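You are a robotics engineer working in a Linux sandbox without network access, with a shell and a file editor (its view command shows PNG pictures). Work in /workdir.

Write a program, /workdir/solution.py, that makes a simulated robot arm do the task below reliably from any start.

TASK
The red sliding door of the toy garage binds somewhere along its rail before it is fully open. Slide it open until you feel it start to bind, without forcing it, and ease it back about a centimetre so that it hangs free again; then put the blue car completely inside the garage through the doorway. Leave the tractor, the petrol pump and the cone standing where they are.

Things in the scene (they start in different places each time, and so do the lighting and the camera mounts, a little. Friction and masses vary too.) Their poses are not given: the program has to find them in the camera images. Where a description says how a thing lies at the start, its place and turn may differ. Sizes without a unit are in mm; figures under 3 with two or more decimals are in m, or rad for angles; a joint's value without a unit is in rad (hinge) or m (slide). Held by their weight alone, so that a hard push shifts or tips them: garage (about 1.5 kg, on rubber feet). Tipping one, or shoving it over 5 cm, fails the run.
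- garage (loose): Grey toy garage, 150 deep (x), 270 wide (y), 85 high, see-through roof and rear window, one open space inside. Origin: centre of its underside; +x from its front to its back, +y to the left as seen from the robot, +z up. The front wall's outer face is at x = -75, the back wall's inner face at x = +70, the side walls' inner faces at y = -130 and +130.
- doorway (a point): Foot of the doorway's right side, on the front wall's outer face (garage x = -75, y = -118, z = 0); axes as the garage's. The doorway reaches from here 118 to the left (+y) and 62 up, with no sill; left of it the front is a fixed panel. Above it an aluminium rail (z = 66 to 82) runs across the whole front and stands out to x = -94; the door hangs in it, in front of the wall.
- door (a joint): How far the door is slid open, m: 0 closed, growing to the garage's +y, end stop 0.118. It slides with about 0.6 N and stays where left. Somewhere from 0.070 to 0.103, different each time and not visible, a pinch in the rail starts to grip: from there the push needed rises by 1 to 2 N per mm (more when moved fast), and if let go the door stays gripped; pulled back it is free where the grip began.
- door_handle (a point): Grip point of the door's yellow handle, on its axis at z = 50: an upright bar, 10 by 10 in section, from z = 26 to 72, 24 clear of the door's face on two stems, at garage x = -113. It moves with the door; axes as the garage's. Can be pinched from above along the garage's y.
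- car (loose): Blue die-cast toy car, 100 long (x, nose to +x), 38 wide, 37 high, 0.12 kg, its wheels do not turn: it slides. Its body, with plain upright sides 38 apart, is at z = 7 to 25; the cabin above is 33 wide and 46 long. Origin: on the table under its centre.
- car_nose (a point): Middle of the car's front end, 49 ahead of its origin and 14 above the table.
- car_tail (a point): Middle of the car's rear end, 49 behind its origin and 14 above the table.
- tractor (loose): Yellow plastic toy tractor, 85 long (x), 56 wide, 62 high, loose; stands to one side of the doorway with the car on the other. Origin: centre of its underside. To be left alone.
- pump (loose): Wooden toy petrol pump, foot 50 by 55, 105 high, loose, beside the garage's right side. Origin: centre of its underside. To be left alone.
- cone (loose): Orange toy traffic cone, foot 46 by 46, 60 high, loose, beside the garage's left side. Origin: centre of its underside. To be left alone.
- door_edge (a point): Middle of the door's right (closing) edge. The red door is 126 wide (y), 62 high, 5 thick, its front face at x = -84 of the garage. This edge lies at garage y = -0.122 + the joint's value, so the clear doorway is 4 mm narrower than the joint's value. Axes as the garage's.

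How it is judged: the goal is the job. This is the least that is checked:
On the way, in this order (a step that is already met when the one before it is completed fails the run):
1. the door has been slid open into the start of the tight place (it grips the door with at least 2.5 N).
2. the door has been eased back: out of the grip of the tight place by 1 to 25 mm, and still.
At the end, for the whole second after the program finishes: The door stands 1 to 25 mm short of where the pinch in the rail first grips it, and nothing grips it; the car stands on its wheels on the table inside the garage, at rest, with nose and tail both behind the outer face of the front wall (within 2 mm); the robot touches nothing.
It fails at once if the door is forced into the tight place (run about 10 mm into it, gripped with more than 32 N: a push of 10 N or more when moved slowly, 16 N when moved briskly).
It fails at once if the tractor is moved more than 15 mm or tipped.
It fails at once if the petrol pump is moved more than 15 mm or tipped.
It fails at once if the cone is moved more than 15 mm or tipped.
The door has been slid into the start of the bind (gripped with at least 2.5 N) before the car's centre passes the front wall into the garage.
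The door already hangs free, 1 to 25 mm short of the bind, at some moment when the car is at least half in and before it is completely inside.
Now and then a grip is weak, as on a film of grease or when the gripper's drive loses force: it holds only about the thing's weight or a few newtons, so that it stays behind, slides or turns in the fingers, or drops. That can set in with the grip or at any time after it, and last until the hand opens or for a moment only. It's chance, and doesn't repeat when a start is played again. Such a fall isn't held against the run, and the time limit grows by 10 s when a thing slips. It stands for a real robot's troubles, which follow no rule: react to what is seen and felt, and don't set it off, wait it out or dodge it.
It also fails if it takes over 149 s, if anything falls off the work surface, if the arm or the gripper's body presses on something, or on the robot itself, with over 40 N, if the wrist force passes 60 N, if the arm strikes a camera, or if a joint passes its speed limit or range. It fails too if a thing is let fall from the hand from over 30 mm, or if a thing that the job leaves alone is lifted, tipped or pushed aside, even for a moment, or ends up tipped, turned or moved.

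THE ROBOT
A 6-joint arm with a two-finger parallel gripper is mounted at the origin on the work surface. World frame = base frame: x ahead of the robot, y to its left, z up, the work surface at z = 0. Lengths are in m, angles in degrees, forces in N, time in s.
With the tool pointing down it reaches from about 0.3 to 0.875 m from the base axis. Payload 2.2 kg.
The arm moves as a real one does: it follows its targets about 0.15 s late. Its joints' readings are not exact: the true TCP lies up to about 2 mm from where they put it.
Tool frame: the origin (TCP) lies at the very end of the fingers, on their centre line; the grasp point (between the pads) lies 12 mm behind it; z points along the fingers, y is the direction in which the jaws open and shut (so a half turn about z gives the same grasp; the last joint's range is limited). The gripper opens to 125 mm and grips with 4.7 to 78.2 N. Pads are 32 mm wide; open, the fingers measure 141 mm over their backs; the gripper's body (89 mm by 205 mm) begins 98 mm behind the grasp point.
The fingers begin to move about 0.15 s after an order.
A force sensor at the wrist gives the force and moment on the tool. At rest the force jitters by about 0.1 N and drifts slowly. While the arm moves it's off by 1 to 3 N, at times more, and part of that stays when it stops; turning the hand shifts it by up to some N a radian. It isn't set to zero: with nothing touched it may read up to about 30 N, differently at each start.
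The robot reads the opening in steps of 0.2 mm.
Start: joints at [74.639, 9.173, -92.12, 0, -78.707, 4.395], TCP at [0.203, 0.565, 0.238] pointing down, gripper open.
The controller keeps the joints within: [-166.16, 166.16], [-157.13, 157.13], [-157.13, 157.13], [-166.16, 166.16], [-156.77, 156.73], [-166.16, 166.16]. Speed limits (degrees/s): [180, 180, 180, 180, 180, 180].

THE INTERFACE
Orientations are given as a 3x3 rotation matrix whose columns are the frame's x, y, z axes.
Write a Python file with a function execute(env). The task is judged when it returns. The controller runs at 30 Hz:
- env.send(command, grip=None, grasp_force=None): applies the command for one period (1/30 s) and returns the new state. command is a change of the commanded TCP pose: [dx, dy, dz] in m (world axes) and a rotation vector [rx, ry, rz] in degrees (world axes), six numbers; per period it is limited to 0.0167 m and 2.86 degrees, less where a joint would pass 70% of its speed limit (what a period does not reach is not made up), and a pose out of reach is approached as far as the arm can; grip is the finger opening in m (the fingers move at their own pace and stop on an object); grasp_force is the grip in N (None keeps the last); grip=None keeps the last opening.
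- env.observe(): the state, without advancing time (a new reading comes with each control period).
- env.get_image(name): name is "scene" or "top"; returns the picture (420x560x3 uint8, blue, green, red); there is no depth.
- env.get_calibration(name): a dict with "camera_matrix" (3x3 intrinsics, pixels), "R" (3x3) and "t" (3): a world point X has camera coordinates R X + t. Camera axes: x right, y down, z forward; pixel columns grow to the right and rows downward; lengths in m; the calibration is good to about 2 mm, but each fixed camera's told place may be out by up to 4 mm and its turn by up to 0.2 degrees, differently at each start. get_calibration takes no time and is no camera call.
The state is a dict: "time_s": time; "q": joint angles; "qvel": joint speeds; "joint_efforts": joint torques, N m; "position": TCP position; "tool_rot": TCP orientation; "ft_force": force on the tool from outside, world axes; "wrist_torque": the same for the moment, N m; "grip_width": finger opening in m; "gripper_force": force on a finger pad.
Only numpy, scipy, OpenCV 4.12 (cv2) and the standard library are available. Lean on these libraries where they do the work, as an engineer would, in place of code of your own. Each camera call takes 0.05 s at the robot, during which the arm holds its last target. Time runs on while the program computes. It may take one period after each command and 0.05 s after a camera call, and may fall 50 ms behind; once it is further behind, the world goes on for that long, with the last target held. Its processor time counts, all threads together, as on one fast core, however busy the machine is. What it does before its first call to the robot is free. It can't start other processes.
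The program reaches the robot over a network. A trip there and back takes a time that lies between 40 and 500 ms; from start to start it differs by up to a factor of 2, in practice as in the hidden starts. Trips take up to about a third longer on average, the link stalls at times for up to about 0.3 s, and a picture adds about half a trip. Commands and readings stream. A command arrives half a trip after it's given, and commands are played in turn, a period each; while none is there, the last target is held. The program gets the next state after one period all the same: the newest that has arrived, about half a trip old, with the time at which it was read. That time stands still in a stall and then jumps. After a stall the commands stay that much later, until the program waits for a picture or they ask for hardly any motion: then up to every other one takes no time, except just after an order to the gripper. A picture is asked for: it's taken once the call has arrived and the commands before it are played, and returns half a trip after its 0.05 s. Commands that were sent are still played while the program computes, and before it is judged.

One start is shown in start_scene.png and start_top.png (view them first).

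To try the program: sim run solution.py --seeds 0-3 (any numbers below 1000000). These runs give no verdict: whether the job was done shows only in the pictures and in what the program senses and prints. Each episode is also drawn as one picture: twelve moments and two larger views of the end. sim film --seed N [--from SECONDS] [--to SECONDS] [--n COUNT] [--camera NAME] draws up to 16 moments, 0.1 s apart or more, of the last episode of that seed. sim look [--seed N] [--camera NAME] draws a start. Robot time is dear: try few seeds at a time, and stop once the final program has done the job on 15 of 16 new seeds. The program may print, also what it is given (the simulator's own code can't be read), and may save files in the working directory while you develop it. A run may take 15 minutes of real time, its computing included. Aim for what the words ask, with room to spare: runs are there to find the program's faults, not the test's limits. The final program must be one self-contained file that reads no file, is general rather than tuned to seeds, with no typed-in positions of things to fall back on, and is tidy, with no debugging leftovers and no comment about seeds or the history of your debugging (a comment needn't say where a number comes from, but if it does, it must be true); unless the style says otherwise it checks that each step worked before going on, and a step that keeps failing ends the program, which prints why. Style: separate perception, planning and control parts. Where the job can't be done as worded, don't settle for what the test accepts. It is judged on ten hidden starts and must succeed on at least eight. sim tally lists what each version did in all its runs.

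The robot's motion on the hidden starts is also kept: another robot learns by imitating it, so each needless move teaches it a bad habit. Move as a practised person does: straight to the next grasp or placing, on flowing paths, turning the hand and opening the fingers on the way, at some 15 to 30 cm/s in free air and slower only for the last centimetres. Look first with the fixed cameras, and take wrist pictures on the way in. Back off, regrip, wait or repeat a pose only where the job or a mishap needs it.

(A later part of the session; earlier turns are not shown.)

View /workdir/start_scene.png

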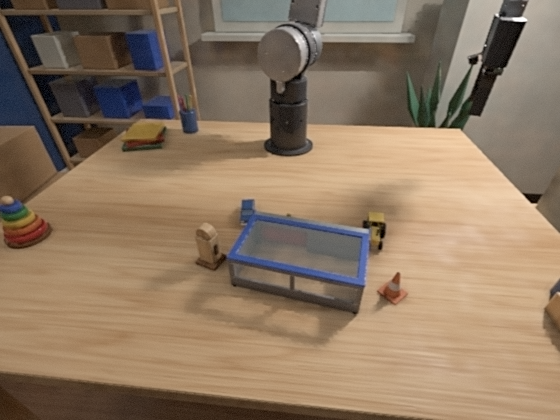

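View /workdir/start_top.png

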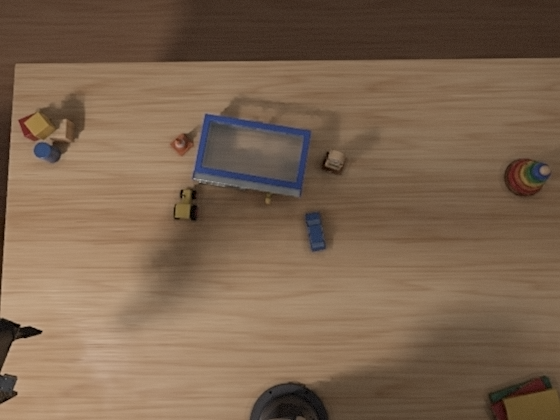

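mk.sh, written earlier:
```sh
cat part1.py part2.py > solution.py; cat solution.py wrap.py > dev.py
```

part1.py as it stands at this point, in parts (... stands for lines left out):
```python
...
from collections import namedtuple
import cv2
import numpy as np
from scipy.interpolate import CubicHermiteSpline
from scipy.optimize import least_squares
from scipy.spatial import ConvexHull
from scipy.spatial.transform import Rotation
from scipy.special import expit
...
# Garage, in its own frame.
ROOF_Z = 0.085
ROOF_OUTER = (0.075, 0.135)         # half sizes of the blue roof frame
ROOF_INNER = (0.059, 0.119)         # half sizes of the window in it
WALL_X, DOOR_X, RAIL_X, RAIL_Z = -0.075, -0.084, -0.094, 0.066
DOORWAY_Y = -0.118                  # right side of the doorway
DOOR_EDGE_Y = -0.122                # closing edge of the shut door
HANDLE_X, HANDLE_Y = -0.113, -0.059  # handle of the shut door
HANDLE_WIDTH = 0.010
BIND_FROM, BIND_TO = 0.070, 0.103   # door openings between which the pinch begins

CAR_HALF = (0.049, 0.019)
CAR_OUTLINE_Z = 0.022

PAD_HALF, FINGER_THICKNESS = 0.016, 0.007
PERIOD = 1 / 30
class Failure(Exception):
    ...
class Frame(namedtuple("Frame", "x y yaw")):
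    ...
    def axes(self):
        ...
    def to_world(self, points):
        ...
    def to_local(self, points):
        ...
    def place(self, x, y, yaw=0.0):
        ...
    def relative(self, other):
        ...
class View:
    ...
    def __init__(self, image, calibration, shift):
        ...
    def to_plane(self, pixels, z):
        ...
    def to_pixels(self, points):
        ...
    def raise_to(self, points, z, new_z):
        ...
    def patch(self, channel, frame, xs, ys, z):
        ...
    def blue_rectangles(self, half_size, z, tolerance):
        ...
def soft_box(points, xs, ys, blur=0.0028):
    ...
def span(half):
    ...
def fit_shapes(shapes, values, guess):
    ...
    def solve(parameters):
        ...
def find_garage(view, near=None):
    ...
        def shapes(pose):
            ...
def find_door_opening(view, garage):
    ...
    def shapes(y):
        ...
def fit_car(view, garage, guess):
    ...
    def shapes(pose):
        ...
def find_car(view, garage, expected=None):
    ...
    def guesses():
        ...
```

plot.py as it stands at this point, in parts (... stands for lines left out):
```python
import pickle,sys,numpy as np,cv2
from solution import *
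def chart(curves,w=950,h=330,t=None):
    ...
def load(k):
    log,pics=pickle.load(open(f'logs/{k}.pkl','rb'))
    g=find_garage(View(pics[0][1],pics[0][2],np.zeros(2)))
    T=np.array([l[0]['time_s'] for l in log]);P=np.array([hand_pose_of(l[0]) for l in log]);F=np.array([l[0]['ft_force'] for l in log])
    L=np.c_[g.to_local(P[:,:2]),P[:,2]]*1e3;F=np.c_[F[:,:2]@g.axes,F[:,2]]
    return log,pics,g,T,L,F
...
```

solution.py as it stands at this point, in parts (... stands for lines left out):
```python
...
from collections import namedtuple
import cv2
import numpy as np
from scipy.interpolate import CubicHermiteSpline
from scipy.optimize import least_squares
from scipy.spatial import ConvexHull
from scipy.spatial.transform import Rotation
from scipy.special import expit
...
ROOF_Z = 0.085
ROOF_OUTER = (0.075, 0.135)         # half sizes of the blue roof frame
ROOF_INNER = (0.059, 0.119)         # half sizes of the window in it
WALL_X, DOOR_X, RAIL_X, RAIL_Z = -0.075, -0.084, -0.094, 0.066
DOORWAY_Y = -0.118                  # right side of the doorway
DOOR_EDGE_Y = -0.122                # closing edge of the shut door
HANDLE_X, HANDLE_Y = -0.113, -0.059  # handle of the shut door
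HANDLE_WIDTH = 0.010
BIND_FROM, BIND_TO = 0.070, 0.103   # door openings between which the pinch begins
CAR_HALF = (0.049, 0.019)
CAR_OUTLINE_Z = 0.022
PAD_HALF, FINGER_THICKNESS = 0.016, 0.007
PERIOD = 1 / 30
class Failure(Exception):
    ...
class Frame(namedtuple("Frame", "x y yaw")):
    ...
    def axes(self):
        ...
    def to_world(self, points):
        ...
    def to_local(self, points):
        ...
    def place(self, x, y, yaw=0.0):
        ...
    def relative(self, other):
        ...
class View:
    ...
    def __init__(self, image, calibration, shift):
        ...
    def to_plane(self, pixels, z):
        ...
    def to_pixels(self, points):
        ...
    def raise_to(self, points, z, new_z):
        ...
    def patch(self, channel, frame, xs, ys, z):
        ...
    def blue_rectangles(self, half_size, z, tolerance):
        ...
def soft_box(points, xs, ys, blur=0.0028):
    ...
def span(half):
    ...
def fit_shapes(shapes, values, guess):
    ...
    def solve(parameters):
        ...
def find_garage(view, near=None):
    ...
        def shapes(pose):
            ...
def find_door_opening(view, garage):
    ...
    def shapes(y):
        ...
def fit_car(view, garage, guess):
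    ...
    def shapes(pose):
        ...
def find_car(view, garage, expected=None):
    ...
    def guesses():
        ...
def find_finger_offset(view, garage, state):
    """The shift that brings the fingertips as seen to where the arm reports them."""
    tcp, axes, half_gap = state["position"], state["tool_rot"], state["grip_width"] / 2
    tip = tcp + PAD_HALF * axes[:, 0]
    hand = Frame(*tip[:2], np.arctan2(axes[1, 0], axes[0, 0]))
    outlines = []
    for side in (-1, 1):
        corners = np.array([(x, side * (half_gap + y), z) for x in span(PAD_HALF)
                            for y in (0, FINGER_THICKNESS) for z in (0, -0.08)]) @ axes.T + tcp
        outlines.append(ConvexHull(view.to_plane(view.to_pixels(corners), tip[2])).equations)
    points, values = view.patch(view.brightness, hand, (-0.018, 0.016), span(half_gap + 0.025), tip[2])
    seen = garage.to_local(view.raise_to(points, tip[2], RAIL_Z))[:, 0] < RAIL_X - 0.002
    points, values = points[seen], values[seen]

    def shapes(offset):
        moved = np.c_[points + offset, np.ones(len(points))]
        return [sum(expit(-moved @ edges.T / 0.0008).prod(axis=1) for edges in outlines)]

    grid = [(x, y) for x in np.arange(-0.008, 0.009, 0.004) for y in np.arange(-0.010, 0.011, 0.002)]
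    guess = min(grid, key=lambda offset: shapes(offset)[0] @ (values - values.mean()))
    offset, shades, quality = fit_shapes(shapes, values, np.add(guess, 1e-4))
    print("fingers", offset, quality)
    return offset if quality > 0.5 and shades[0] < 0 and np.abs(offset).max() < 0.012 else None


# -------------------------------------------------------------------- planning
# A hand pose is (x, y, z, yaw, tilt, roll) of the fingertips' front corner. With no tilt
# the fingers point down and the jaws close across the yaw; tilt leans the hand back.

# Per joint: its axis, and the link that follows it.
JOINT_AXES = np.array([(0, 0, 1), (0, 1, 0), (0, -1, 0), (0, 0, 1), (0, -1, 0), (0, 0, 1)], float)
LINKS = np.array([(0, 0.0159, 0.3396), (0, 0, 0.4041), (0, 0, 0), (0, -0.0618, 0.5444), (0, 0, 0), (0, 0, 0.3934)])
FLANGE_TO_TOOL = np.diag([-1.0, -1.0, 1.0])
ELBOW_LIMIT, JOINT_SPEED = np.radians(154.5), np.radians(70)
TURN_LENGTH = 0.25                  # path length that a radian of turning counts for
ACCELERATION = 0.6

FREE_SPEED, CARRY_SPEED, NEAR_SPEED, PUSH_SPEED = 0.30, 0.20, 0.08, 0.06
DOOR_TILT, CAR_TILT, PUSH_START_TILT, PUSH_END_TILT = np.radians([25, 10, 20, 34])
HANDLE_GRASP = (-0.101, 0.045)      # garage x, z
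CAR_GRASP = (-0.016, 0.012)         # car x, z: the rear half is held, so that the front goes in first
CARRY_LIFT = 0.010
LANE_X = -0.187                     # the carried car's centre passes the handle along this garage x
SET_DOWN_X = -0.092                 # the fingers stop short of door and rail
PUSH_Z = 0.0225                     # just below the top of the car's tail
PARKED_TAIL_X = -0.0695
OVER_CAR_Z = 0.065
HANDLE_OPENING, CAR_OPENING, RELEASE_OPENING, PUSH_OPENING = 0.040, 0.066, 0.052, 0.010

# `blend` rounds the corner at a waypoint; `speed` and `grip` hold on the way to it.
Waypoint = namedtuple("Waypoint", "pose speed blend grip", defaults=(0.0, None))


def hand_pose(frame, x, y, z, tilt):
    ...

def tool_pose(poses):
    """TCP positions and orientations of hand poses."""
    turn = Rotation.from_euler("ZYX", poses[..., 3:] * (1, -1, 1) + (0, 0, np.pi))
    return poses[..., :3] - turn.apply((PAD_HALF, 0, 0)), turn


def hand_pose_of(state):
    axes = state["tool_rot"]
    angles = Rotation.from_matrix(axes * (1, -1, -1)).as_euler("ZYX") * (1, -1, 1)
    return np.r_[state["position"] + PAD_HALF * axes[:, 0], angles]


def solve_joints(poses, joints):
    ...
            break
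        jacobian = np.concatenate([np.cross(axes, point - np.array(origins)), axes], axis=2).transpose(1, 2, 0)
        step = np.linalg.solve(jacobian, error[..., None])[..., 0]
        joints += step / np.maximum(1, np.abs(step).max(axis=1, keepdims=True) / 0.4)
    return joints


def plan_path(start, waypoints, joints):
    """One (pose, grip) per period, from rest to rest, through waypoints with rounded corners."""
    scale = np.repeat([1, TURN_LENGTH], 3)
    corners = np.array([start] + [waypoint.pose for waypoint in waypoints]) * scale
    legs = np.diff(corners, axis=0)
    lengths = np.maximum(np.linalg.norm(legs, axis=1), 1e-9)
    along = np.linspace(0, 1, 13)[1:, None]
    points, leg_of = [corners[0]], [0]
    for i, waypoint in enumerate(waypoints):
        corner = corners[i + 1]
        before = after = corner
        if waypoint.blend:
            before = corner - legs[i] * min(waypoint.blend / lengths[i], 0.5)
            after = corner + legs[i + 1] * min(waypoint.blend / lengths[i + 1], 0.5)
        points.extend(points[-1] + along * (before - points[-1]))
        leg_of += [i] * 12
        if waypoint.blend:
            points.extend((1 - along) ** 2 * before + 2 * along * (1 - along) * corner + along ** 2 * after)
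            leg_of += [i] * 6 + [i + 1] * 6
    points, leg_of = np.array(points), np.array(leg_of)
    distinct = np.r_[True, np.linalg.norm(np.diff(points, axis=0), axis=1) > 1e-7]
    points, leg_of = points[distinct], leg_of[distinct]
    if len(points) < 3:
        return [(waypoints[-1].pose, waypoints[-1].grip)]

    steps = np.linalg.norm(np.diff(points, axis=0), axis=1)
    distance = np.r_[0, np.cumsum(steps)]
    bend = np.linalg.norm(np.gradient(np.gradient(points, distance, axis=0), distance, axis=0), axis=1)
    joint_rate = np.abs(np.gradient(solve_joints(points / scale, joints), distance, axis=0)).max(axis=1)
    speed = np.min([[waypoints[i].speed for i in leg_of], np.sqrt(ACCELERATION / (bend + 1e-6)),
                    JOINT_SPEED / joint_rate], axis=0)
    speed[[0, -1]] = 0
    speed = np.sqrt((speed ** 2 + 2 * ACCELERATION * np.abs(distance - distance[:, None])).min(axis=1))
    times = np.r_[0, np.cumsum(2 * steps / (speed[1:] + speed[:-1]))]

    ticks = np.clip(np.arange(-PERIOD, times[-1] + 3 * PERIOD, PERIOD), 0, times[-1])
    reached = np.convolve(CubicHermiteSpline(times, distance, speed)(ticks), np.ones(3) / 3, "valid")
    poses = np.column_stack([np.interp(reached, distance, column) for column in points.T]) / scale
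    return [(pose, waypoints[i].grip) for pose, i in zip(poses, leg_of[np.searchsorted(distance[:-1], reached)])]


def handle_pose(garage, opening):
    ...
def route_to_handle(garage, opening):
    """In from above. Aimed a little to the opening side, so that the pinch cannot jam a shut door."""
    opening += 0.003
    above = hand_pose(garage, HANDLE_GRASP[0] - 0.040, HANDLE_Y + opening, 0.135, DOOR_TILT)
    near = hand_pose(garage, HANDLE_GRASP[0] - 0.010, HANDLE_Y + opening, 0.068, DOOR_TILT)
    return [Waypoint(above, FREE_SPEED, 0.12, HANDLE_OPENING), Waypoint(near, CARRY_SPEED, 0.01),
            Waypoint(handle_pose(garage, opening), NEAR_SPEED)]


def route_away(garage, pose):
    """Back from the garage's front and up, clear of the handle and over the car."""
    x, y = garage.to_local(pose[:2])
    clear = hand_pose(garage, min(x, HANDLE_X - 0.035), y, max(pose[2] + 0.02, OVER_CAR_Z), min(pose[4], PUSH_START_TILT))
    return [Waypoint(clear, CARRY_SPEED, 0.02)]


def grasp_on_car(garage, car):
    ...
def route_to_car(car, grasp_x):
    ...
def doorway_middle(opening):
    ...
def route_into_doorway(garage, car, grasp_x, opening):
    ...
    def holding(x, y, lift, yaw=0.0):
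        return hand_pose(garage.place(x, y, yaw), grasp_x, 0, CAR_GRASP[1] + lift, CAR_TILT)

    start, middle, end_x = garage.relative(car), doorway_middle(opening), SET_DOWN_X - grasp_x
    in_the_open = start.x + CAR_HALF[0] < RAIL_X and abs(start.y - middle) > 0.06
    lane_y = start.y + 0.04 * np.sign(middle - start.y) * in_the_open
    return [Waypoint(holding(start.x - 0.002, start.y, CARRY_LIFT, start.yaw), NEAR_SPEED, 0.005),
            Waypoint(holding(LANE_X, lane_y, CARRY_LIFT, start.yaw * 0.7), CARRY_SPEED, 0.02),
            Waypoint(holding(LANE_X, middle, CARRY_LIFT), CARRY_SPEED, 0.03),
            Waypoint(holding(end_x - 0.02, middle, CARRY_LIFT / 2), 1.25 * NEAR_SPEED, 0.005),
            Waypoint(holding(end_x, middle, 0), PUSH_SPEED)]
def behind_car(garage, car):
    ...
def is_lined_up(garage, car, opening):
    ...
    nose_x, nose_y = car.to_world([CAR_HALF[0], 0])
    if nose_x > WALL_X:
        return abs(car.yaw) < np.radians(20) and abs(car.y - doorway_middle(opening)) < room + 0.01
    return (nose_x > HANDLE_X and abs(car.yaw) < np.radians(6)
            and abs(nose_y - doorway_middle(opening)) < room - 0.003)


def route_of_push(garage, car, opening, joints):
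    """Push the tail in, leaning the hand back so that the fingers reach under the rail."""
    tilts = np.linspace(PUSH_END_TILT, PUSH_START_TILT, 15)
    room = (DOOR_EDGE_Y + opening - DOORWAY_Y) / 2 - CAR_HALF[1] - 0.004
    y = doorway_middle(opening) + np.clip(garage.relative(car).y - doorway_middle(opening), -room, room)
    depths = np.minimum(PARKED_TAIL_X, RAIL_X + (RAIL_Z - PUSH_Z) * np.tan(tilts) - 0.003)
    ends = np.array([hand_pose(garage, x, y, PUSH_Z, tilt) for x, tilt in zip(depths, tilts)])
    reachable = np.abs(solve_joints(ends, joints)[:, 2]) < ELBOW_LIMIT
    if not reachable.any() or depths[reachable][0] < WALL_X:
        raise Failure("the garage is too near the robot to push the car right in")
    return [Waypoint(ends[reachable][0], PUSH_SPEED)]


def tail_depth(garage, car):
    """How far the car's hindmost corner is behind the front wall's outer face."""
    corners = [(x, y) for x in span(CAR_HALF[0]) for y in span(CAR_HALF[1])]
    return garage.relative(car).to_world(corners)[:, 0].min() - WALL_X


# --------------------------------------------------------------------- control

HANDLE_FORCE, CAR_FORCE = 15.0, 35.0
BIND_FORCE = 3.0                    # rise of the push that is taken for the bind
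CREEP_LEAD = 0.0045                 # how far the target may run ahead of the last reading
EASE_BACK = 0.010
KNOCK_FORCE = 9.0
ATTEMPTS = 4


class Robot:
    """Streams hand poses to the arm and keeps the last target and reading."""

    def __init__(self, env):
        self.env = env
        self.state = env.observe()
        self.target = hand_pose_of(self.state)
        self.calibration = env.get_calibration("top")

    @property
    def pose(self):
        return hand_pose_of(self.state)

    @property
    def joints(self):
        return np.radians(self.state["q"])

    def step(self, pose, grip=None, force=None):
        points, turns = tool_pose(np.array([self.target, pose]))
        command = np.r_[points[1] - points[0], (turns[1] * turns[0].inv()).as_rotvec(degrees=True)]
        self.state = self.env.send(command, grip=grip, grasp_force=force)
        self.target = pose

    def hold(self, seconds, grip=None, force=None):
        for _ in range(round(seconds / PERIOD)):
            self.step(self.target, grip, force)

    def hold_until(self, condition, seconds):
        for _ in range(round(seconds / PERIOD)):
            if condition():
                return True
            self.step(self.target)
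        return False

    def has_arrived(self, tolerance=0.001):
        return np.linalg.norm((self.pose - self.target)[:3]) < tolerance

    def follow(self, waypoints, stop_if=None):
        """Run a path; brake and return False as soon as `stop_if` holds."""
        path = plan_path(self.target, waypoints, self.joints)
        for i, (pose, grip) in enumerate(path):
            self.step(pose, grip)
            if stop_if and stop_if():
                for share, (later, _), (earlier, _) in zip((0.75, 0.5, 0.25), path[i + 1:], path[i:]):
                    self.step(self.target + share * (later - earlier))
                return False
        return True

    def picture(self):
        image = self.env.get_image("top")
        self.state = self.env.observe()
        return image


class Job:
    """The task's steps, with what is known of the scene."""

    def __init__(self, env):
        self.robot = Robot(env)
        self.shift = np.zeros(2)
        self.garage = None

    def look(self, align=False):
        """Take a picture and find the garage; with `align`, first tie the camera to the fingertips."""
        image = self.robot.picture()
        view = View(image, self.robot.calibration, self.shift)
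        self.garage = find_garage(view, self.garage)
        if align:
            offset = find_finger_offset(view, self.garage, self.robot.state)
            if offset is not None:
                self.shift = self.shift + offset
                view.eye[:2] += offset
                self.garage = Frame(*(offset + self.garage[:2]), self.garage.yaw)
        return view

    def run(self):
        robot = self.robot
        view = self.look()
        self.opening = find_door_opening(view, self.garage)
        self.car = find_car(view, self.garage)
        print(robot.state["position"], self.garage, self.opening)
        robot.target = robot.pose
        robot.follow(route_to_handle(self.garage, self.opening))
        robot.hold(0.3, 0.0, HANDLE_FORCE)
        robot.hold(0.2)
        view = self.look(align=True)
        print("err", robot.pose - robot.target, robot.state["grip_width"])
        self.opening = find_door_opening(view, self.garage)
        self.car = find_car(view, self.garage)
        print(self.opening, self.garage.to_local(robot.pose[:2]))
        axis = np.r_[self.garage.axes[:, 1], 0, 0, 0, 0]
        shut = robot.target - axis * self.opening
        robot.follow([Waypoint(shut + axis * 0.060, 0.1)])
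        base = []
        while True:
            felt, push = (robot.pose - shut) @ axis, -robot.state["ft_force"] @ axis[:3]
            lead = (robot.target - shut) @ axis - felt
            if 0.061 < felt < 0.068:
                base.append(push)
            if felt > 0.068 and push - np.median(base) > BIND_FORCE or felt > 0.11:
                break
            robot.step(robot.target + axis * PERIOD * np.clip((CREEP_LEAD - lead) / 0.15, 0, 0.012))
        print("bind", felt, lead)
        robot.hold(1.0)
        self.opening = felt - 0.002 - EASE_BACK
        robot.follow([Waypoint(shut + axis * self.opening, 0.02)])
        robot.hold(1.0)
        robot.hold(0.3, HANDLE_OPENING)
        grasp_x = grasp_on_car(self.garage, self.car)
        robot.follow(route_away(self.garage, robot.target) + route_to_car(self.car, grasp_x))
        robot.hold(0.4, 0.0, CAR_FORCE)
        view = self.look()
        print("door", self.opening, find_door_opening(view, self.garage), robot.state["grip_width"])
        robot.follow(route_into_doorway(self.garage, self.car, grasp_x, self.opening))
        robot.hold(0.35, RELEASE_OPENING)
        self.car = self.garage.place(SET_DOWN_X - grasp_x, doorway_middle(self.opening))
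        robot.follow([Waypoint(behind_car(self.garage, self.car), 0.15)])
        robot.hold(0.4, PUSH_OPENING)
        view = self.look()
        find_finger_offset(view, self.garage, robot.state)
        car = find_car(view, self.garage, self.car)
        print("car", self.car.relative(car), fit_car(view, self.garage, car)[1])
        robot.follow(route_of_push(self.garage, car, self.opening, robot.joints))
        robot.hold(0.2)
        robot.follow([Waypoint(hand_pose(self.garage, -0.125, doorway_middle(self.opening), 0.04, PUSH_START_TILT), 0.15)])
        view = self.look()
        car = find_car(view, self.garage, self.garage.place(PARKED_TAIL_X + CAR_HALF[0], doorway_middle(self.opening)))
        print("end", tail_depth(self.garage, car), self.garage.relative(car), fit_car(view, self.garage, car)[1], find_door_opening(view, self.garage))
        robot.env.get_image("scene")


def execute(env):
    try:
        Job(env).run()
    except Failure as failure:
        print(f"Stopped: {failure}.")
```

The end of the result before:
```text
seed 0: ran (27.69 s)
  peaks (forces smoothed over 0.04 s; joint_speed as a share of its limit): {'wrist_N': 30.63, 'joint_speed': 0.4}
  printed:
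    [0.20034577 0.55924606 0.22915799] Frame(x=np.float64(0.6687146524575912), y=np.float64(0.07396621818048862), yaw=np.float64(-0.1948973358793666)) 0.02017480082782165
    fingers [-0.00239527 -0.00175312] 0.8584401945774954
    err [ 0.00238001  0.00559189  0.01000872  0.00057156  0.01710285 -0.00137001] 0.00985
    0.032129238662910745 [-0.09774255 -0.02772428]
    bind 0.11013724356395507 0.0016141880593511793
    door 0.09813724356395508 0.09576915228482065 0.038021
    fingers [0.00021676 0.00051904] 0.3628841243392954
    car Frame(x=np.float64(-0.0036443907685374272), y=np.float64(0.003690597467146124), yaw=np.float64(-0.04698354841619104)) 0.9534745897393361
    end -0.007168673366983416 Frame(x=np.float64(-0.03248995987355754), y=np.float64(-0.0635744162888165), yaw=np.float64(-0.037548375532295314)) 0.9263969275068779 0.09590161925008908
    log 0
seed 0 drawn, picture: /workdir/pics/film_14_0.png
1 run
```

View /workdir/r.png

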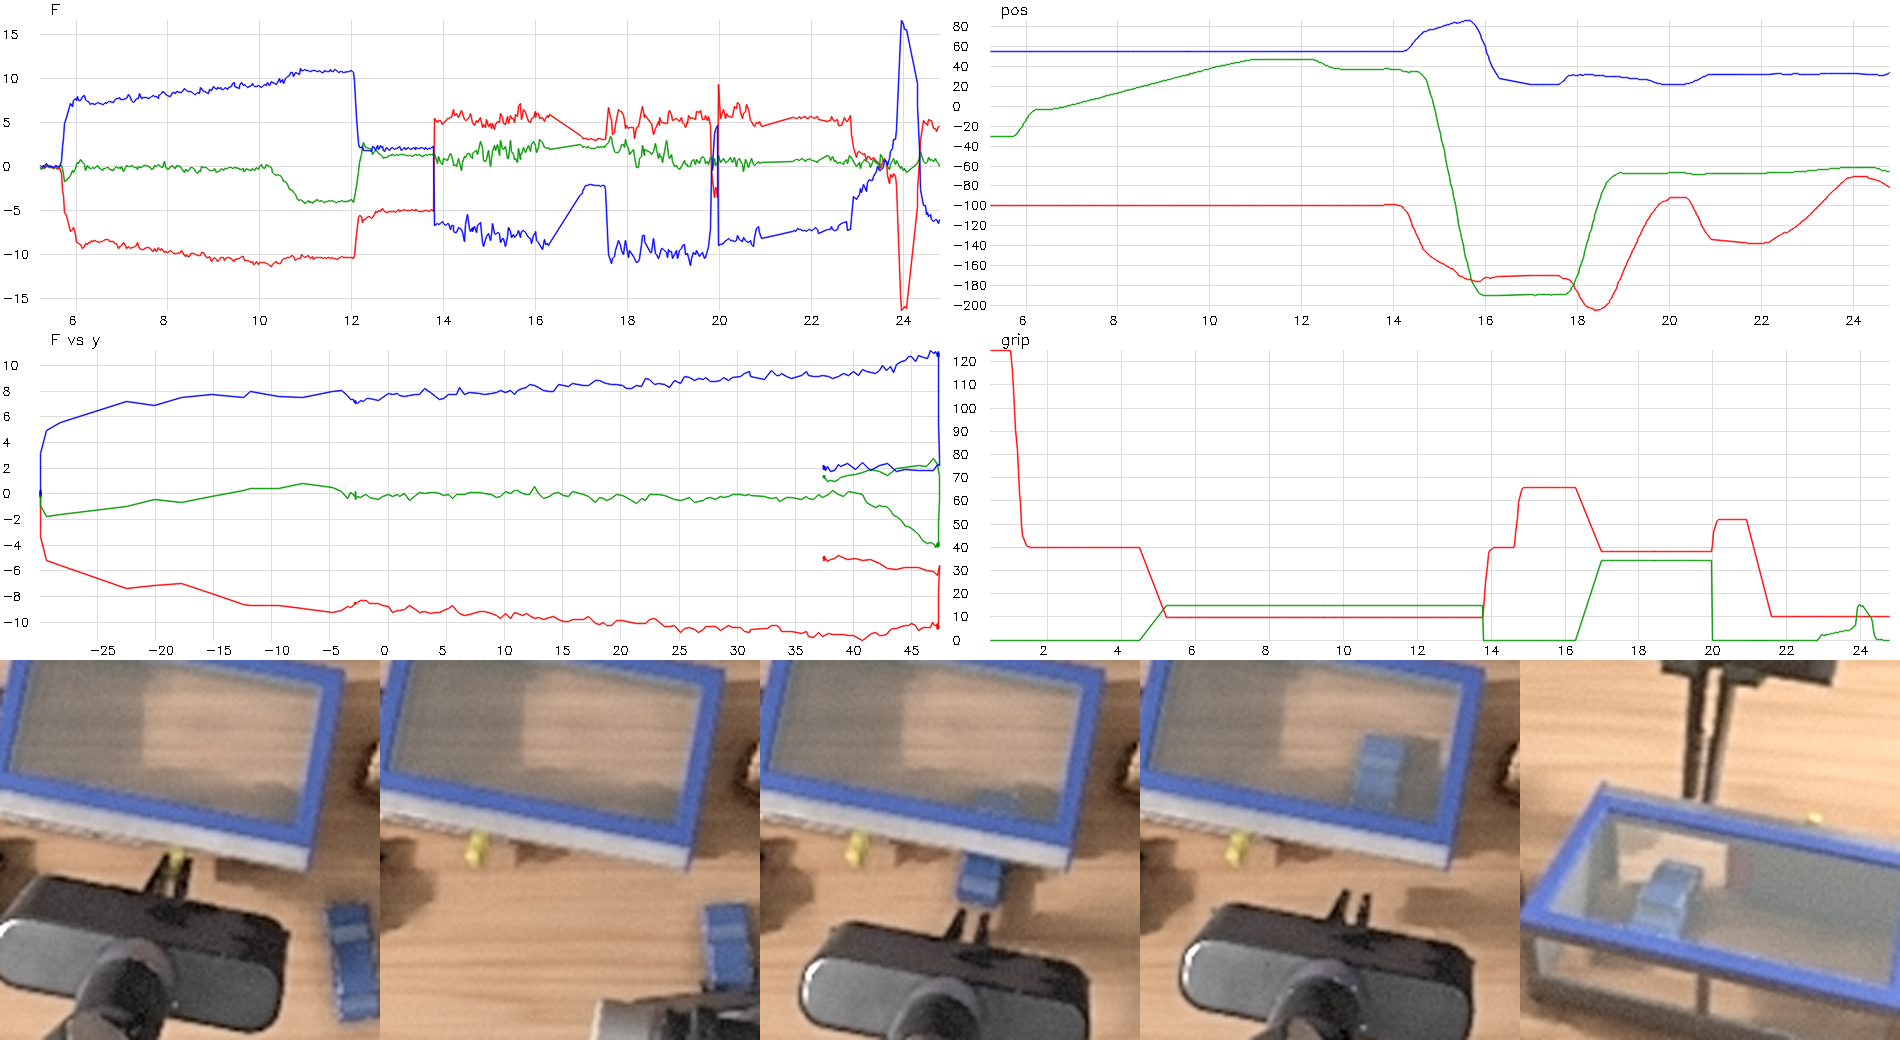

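```bash
cd /workdir; cat > p3.py <<'E'
from solution import *
import pickle
log,pics=pickle.load(open('logs/0.pkl','rb'))
for l in log[:30:2]: print(round(l[0]['time_s'],2),l[0]['position'].round(4),l[1].round(4))
ims=[]
for k in range(12):
    d=pickle.load(open(f'data/{k}.pkl','rb'));print(d['s']['position'].round(4),d['s']['q'].round(2))
    v=View(d['top'][0],d['ctop'],np.zeros(2)); g=find_garage(v); q=find_door_opening(v,g)
    im=(d['scene'][0]/2+d['scene'][1]/2).astype('u1')
    s=View(im,d['cscene'],np.zeros(2))
    try: g2=find_garage(s,g)
    except Failure: continue
    print('   ',np.round(np.array(g.relative(g2))*[1e3,1e3,57],1),round(q*1e3,1))
    Y,Z=np.meshgrid(np.arange(-.135,.015,.00025),np.arange(.07,0,-.00025))
    P=np.c_[g2.to_world(np.c_[np.full(Y.size,-.079),Y.ravel()]),Z.ravel()]
    uv=s.to_pixels(P).astype('f4').reshape(*Y.shape,2)
    r=cv2.convertScaleAbs(cv2.remap(im,uv,None,cv2.INTER_CUBIC),alpha=2,beta=-110)
    for y in (-.118,-.122+q,0): 
        u=int((y+.135)/.00025); cv2.line(r,(u,100),(u,140),(0,255,0))
    ims.append(r)
ims=(ims*2)[:12]
cv2.imwrite('r.png',np.vstack([np.hstack(ims[i*3:i*3+3]) for i in range(4)]))
E
python3 p3.py
```

View /workdir/r.png

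```text
0.44 [0.2003 0.5592 0.229 ] [ 0.     -0.0001 -0.    ]
0.51 [0.2003 0.5593 0.2292] [ 0.0006 -0.0011 -0.0002]
0.57 [0.2004 0.5594 0.2293] [ 0.0023 -0.0039 -0.0008]
0.66 [0.2003 0.5592 0.229 ] [ 0.0051 -0.0086 -0.0017]
0.72 [0.2004 0.5593 0.2292] [ 0.009  -0.0151 -0.0031]
0.81 [0.2003 0.5592 0.2291] [ 0.014  -0.0236 -0.0048]
0.85 [0.2003 0.5592 0.2291] [ 0.0201 -0.0338 -0.0068]
0.92 [0.2003 0.5593 0.2292] [ 0.0271 -0.0455 -0.0092]
1.02 [0.2003 0.5591 0.2296] [ 0.0347 -0.0582 -0.0118]
1.07 [0.2012 0.5597 0.2315] [ 0.0428 -0.0718 -0.0146]
1.14 [0.2037 0.559  0.2337] [ 0.0512 -0.0857 -0.0174]
1.18 [0.2051 0.5575 0.2342] [ 0.0596 -0.0996 -0.0202]
1.24 [0.2086 0.5524 0.2342] [ 0.068  -0.1135 -0.0231]
1.29 [0.2119 0.5473 0.2337] [ 0.0765 -0.1273 -0.0259]
1.42 [0.2225 0.5299 0.2308] [ 0.085  -0.1411 -0.0288]
[0.2004 0.5595 0.2294] [ 74.64   9.53 -92.69   0.13 -78.71   4.39]
    [-5.5 -3.6  0.1] 20.2
[0.2004 0.5594 0.2294] [ 74.64   9.53 -92.69   0.13 -78.71   4.4 ]
    [  9.9 -10.    0.3] 6.7
[0.2003 0.5594 0.2294] [ 74.64   9.53 -92.69   0.14 -78.71   4.39]
    [3.7 2.3 0.4] 16.1
[0.2003 0.5595 0.2294] [ 74.64   9.53 -92.69   0.13 -78.71   4.39]
    [4.8 4.2 0.1] 3.0
[0.2003 0.5594 0.2294] [ 74.65   9.53 -92.69   0.13 -78.71   4.4 ]
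    [1.9 4.5 0.3] 16.7
[0.2004 0.5594 0.2294] [ 74.64   9.53 -92.69   0.13 -78.71   4.39]
    [ 3.9  3.2 -0.4] 8.1
[0.2004 0.5594 0.2294] [ 74.64   9.53 -92.69   0.13 -78.71   4.39]
    [ 7.2 -0.4  0.4] 2.1
[0.2003 0.5594 0.2294] [ 74.64   9.53 -92.69   0.14 -78.71   4.4 ]
    [10.1  2.4 -0.1] 22.4
[0.2004 0.5594 0.2294] [ 74.64   9.53 -92.69   0.13 -78.71   4.4 ]
    [ 6.3  2.4 -0. ] 26.5
[0.2003 0.5595 0.2294] [ 74.65   9.53 -92.69   0.14 -78.71   4.4 ]
    [-1.5  2.1  0.3] 19.3
[0.2003 0.5594 0.2294] [ 74.64   9.53 -92.69   0.14 -78.71   4.39]
    [ 4.7  5.9 -0. ] 14.6
[0.2004 0.5594 0.2294] [ 74.65   9.53 -92.69   0.13 -78.71   4.4 ]
    [7.8 1.3 0.1] 5.2
```

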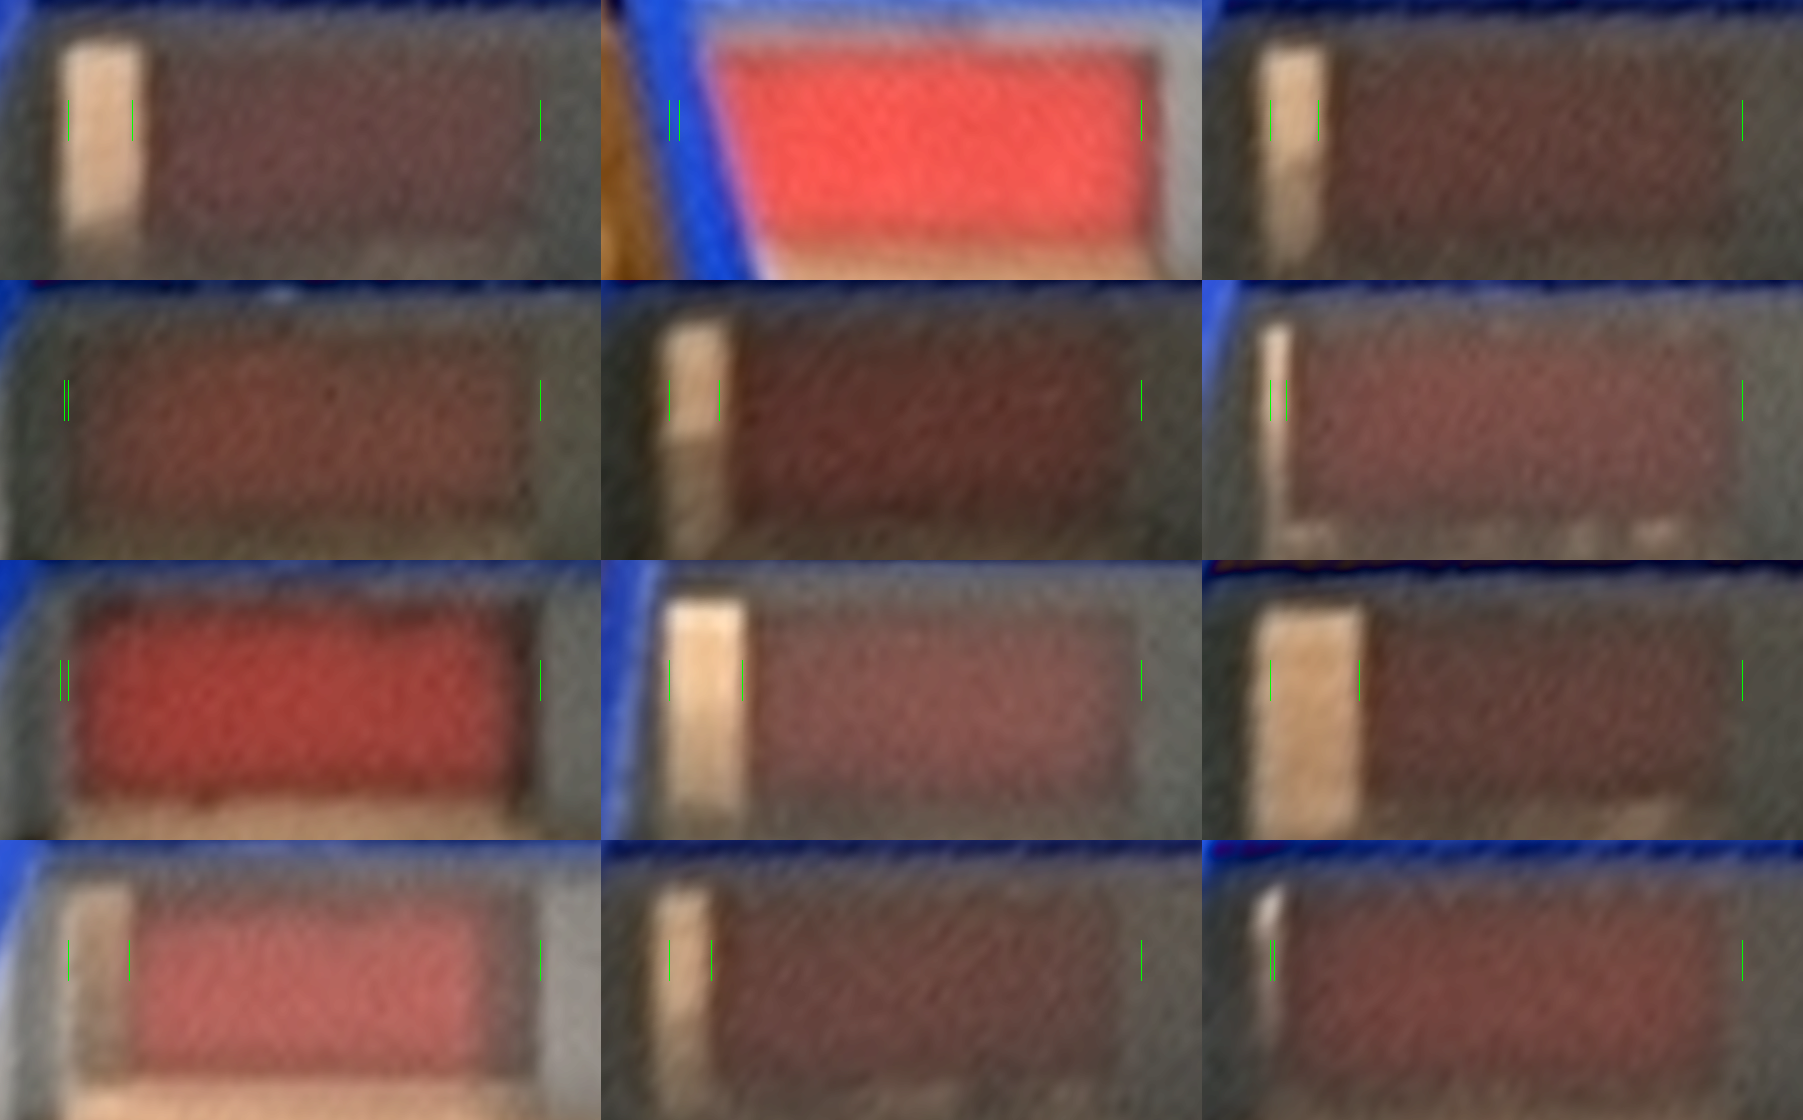

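```bash
cd /workdir; python3 - <<'E'
s=open('part1.py').read()
s=s.replace("-0.113, -0.059  #","-0.113, -0.060  #")
open('part1.py','w').write(s)
s=open('part2.py').read()
s=s.replace('''    print("fingers", offset, quality)\n''','')
a=s.index('def hand_pose_of'); b=s.index('def plan_path')
s=s[:a]+'''def hand_pose_of(tcp, axes):
    angles = Rotation.from_matrix(axes * (1, -1, -1)).as_euler("ZYX") * (1, -1, 1)
    return np.r_[tcp + PAD_HALF * axes[:, 0], angles]


def forward_kinematics(joints):
    """TCP positions, orientations and Jacobians for rows of joint angles."""
    point, turn, origins, axes = np.zeros((len(joints), 3)), np.eye(3), [], []
    for axis, link, angles in zip(JOINT_AXES, LINKS, joints.T):
        turn = turn @ Rotation.from_rotvec(np.outer(angles, axis)).as_matrix()
        origins.append(point)
        axes.append(turn @ axis)
        point = point + turn @ link
    jacobian = np.concatenate([np.cross(axes, point - np.array(origins)), axes], axis=2).transpose(1, 2, 0)
    return point, turn @ FLANGE_TO_TOOL, jacobian


def solve_joints(poses, joints):
    """Joint angles for a row of hand poses, by Newton steps from `joints`."""
    goal, goal_turn = tool_pose(poses)
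    joints = np.tile(joints, (len(poses), 1))
    for _ in range(15):
        point, turn, jacobian = forward_kinematics(joints)
        error = np.c_[goal - point, (goal_turn * Rotation.from_matrix(turn).inv()).as_rotvec()]
        if np.abs(error).max() < 1e-4:
            break
        step = np.linalg.solve(jacobian, error[..., None])[..., 0]
        joints += step / np.maximum(1, np.abs(step).max(axis=1, keepdims=True) / 0.4)
    return joints


'''+s[b:]
s=s.replace("opening += 0.003","opening += 0.005").replace("= 0.040, 0.066, 0.052, 0.010","= 0.044, 0.066, 0.052, 0.010")
s=s.replace("holding(end_x, middle, 0), PUSH","holding(end_x, middle, SET_DOWN_LIFT), PUSH").replace("CARRY_LIFT = 0.010","CARRY_LIFT, SET_DOWN_LIFT = 0.010, 0.0012")
s=s.replace('''def route_of_push(garage, car, opening, joints):''','''def route_to_tail(garage, car):
    """Down from above to behind a car that is lined up."""
    behind = behind_car(garage, car)
    x, y = garage.to_local(behind[:2])
    above, low = (hand_pose(garage, min(x, HANDLE_X) - back, y, z, CAR_TILT)
                  for back, z in ((0.03, OVER_CAR_Z), (0.015, PUSH_Z)))
    return [Waypoint(above, CARRY_SPEED, 0.03, PUSH_OPENING), Waypoint(low, NEAR_SPEED, 0.01),
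            Waypoint(behind, NEAR_SPEED)]


def route_out_of_sight(garage, pose):
    """Away from the ground in front of the garage, so that the camera sees all of it."""
    aside = hand_pose(garage, LANE_X - 0.08, garage.to_local(pose[:2])[1], 0.11, 0.0)
    return route_away(garage, pose) + [Waypoint(aside, FREE_SPEED)]


def route_of_push(garage, car, opening, joints, extra_depth):''')
s=s.replace("- 0.003)\n    ends","- 0.003) + extra_depth\n    ends")
s=s.replace('''def route_away(garage, pose):''','''def route_away(garage, pose, blend=0.02):''').replace("[Waypoint(clear, CARRY_SPEED, 0.02)]","[Waypoint(clear, CARRY_SPEED, blend)]")
s=s.replace('''    clear = hand_pose(garage, min(x, HANDLE_X - 0.035), y, max(pose[2] + 0.02, OVER_CAR_Z), min(pose[4], PUSH_START_TILT))
''','''    z, tilt = max(pose[2] + 0.02, OVER_CAR_Z), min(pose[4], PUSH_START_TILT)
    clear = hand_pose(garage, min(x, HANDLE_X - 0.035), y, z, tilt)
''')
s=s[:s.index('# --------------------------------------------------------------------- control')]
s+='''# --------------------------------------------------------------------- control

START_JOINTS = np.radians([74.639, 9.173, -92.12, 0, -78.707, 4.395])
HANDLE_FORCE, CAR_FORCE = 7.0, 35.0
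CREEP_FROM = BIND_FROM - 0.011      # leaves a stretch to learn the free door's push on
CREEP_SPEED = 0.012
CREEP_LEAD = 0.0045                 # how far the target may run ahead of the last reading
BIND_FORCE = 2.5                    # rise of the push that is taken for the bind
FREE_GAP = 0.007                    # the door is left this far short of where the bind begins
KNOCK_FORCE = 10.0
ATTEMPTS = 4


class Robot:
    """Streams hand poses to the arm and keeps the last target and reading."""

    def __init__(self, env):
        self.env = env
        self.state = env.observe()
        self.calibration = env.get_calibration("top")
        # Until it gets a command, the arm hangs a little below its first target.
        tcp, axes, _ = forward_kinematics(START_JOINTS[None])
        self.target = hand_pose_of(tcp[0], axes[0])

    @property
    def pose(self):
        return hand_pose_of(self.state["position"], self.state["tool_rot"])

    @property
    def joints(self):
        return np.radians(self.state["q"])

    @property
    def width(self):
        return self.state["grip_width"]

    def step(self, pose, grip=None, force=None):
        points, turns = tool_pose(np.array([self.target, pose]))
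        command = np.r_[points[1] - points[0], (turns[1] * turns[0].inv()).as_rotvec(degrees=True)]
        self.state = self.env.send(command, grip=grip, grasp_force=force)
        self.target = pose

    def hold(self, seconds, grip=None, force=None, until=None):
        """Stay put for `seconds`, or `until` a condition holds."""
        for _ in range(round(seconds / PERIOD)):
            self.step(self.target, grip, force)
            if until and until():
                return

    def follow(self, waypoints, stop_if=None):
        """Run a path; brake and return False as soon as `stop_if` holds."""
        path = plan_path(self.target, waypoints, self.joints)
        for i, (pose, grip) in enumerate(path):
            self.step(pose, grip)
            if stop_if and stop_if():
                for share, (later, _), (earlier, _) in zip((0.75, 0.5, 0.25), path[i + 1:], path[i:]):
                    self.step(self.target + share * (later - earlier))
                return False
        return True

    def knock_guard(self):
        """A test for a sideways force that was not there at this call."""
        rest = self.state["ft_force"][:2].copy()
        return lambda: np.linalg.norm(self.state["ft_force"][:2] - rest) > KNOCK_FORCE

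    def picture(self):
        image = self.env.get_image("top")
        self.state = self.env.observe()
        return image


class Job:
    """The task's steps, with what is known of the scene."""

    def __init__(self, env):
        self.robot = Robot(env)
        self.shift = np.zeros(2)
        self.garage = self.car = self.opening = self.bind = None

    def run(self):
        self.survey()
        self.open_door()
        self.park_car()

    def survey(self, expected_car=None, align=False):
        """Find garage, door and car; with `align`, first tie the camera to the fingertips."""
        view = View(self.robot.picture(), self.robot.calibration, self.shift)
        self.garage = find_garage(view, self.garage)
        offset = find_finger_offset(view, self.garage, self.robot.state) if align else None
        if offset is not None:
            self.shift = self.shift + offset
            view.eye[:2] += offset
            self.garage = Frame(*(offset + self.garage[:2]), self.garage.yaw)
            self.car = Frame(*(offset + self.car[:2]), self.car.yaw)
        self.opening = find_door_opening(view, self.garage)
        if not align:
            self.car = find_car(view, self.garage, expected_car)

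    def start_over(self, reason, grip):
        """After a mishap: let go, get out of the camera's way and look again."""
        print(f"{reason}; looking again.")
        self.robot.hold(0.4, grip)
        self.robot.follow(route_out_of_sight(self.garage, self.robot.target))
        self.robot.hold(0.2)
        self.survey()

    def open_door(self):
        for _ in range(ATTEMPTS):
            mishap = self.take_handle() or self.slide_to_bind_and_back()
            if not mishap:
                return
            self.start_over(mishap, HANDLE_OPENING)
        raise Failure("the door could not be opened to its bind")

    def take_handle(self):
        """Pinch the handle. Like the steps below, returns what went wrong, if anything."""
        robot = self.robot
        robot.follow(route_to_handle(self.garage, self.opening))
        robot.hold(0.5, 0.0, HANDLE_FORCE)
        self.survey(align=True)
        robot.hold(1.0, until=self.holds_handle)
        return None if self.holds_handle() else "The fingers missed the handle"

    def holds_handle(self):
        return abs(self.robot.width - HANDLE_WIDTH) < 0.003

    def slide_to_bind_and_back(self):
        robot = self.robot
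        along = np.r_[self.garage.axes[:, 1], 0, 0, 0, 0]
        shut = robot.target - along * self.opening
        trace = []

        def feel():
            trace.append(((robot.pose - shut) @ along, -robot.state["ft_force"] @ along[:3]))
            return not self.holds_handle()

        slipped = "The handle forced the fingers open"
        if not robot.follow([Waypoint(shut + along * CREEP_FROM, 0.12 if self.opening < CREEP_FROM else 0.03)], feel):
            return slipped

        # Readings come late, so the target is kept on a short lead: wherever the bind is,
        # the commands still under way cannot force the door.
        robot.hold(2.0, until=lambda: abs((robot.pose - robot.target) @ along) < CREEP_LEAD)
        trace.clear()
        while extra_push(trace) < BIND_FORCE:
            if feel():
                return slipped
            if trace[-1][0] > BIND_TO + 0.009:
                raise Failure("no bind was felt along the rail")
            lead = (robot.target - shut) @ along - trace[-1][0]
            robot.step(robot.target + along * PERIOD * np.clip((CREEP_LEAD - lead) / 0.15, 0, CREEP_SPEED))

        self.bind, free_push = locate_bind(trace)
        self.opening = self.bind - FREE_GAP
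        trace.clear()
        robot.hold(0.1)
        if not robot.follow([Waypoint(shut + along * self.opening, 0.02)], feel):
            return slipped
        robot.hold(2.0, HANDLE_OPENING, until=lambda: robot.width > 2 * HANDLE_WIDTH or feel() is None)
        places, pushes = np.array(trace).T
        print("bind", self.bind, "deepest", places.max() - self.bind, "push", pushes.max() - free_push, np.median(pushes[places > places.max() - 0.0005]) - free_push)
        if pushes.max() - free_push < BIND_FORCE + 0.3:
            return "What was felt was not the bind"
        if abs(places[-1] - self.opening) > 0.002:
            return "The door was not eased back"
        return None

    def park_car(self):
        extra_depth = 0.0
        for _ in range(ATTEMPTS + 1):
            self.check_door()
            if is_lined_up(self.garage, self.car, self.opening):
                self.robot.follow(route_to_tail(self.garage, self.car))
                mishap = None
            else:
                mishap = self.carry_into_doorway()
            if mishap:
                self.start_over(mishap, CAR_OPENING)
                continue
            self.check_door()
            knocked = not self.push_car(extra_depth)
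            depth = tail_depth(self.garage, self.car)
            if depth > 0.001:
                self.check_door()
                print(f"Done: the door hangs {1000 * (self.bind - self.opening):.0f} mm short of the bind, "
                      f"the car's tail is {1000 * depth:.1f} mm inside.")
                return
            print(f"The car's tail is {-1000 * depth:.0f} mm short of being inside.")
            if not knocked:
                extra_depth = min(extra_depth + 0.003, 0.006)
        raise Failure("the car could not be put right inside the garage")

    def check_door(self):
        if not 0.002 < self.bind - self.opening < 0.022:
            raise Failure("the door no longer hangs just short of its bind")

    def carry_into_doorway(self):
        """Stand the car in the doorway, nose in, and bring the fingers behind its tail."""
        robot, garage = self.robot, self.garage
        grasp_x = grasp_on_car(garage, self.car)
        at_handle = garage.to_local(robot.target[:2])[0] > HANDLE_X
        robot.follow((route_away(garage, robot.target) if at_handle else []) + route_to_car(self.car, grasp_x))

        def has_car():
            return abs(robot.width - 2 * CAR_HALF[1]) < 0.0015 and robot.state["gripper_force"] > CAR_FORCE / 2

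        robot.hold(1.6, 0.0, CAR_FORCE, until=has_car)
        if not has_car():
            return "The fingers got no firm hold of the car"
        knocked = robot.knock_guard()
        route = route_into_doorway(garage, self.car, grasp_x, self.opening)
        if not robot.follow(route, lambda: knocked() or not has_car()):
            mishap = "The car met something" if has_car() else "The hold on the car gave way"
            lowered = robot.target.copy()
            lowered[2] = route[-1].pose[2]
            robot.follow([Waypoint(lowered, NEAR_SPEED)])
            return mishap

        expected = garage.place(SET_DOWN_X - grasp_x, doorway_middle(self.opening))
        robot.hold(0.2, RELEASE_OPENING)
        robot.follow([Waypoint(behind_car(garage, expected), 0.15)])
        robot.hold(0.3, PUSH_OPENING, HANDLE_FORCE)
        try:
            self.survey(expected)
        except Failure:
            return "The car is not where it was put"
        print("placed", np.round(np.multiply(expected.relative(self.car), (1e3, 1e3, 57.3)), 1), self.bind - self.opening)
        if expected.relative(self.car).x < -0.008 or not is_lined_up(self.garage, self.car, self.opening):
            return "The car has shifted in the fingers"
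        return None

    def push_car(self, extra_depth):
        """Push the car in, withdraw and look at it; returns whether the push went unhindered."""
        robot = self.robot
        route = route_of_push(self.garage, self.car, self.opening, robot.joints, extra_depth)
        unhindered = robot.follow(route, robot.knock_guard())
        robot.hold(0.15)
        tail = self.garage.to_local(robot.target[:2])
        robot.follow(route_away(self.garage, robot.target, blend=0))
        self.survey(self.garage.place(tail[0] + CAR_HALF[0], tail[1]))
        return unhindered


def execute(env):
    try:
        Job(env).run()
    except Failure as failure:
        print(f"Stopped: {failure}.")
'''
s=s.replace('''# -------------------------------------------------------------------- planning''','''def extra_push(trace):
    """How much harder the door is to push now than on the free stretch, from (opening, push) readings."""
    places, pushes = np.reshape(trace, (-1, 2)).T
    free = (places > CREEP_FROM + 0.002) & (places < BIND_FROM - 0.001)
    return np.median(pushes[-3:]) - np.median(pushes[free]) if free.sum() > 5 else 0.0


def locate_bind(trace):
    """The opening at which the push began to rise, and the push before that."""
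    places, pushes = np.array(trace).T
    recent = places > max(places[-1] - 0.015, CREEP_FROM + 0.002)
    (onset,), shades, _ = fit_shapes(lambda onset: [np.maximum(places[recent] - onset[0], 0)],
                                     pushes[recent], [places[-1] - 0.003])
    return np.clip(onset, places[-1] - 0.006, places[-1] - 0.001), shades[1]


# -------------------------------------------------------------------- planning''')
open('part2.py','w').write(s)
s=open('plot.py').read()
s=s.replace("hand_pose_of(l[0])","hand_pose_of(l[0]['position'],l[0]['tool_rot'])")
open('plot.py','w').write(s)
E
sh mk.sh; sim run dev.py --seeds 1-1; python3 plot.py 1
```

View /workdir/r.png

```text
seed 1: ran (35.01 s, 0.05 s of it while the program computed)
  peaks (forces smoothed over 0.04 s; joint_speed as a share of its limit): {'wrist_N': 16.35, 'joint_speed': 0.37}
  printed:
    bind 0.08571277594790175 deepest 0.005428990759766453 push 3.660395300619646 3.4156049626615346
    placed [ 2.   4.3 -4.6] 0.008313900838596552
    The car's tail is -1 mm short of being inside.
    Done: the door hangs 9 mm short of the bind, the car's tail is 5.7 mm inside.
    log 1
seed 1 drawn, picture: /workdir/pics/film_15_1.png
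1 run
```

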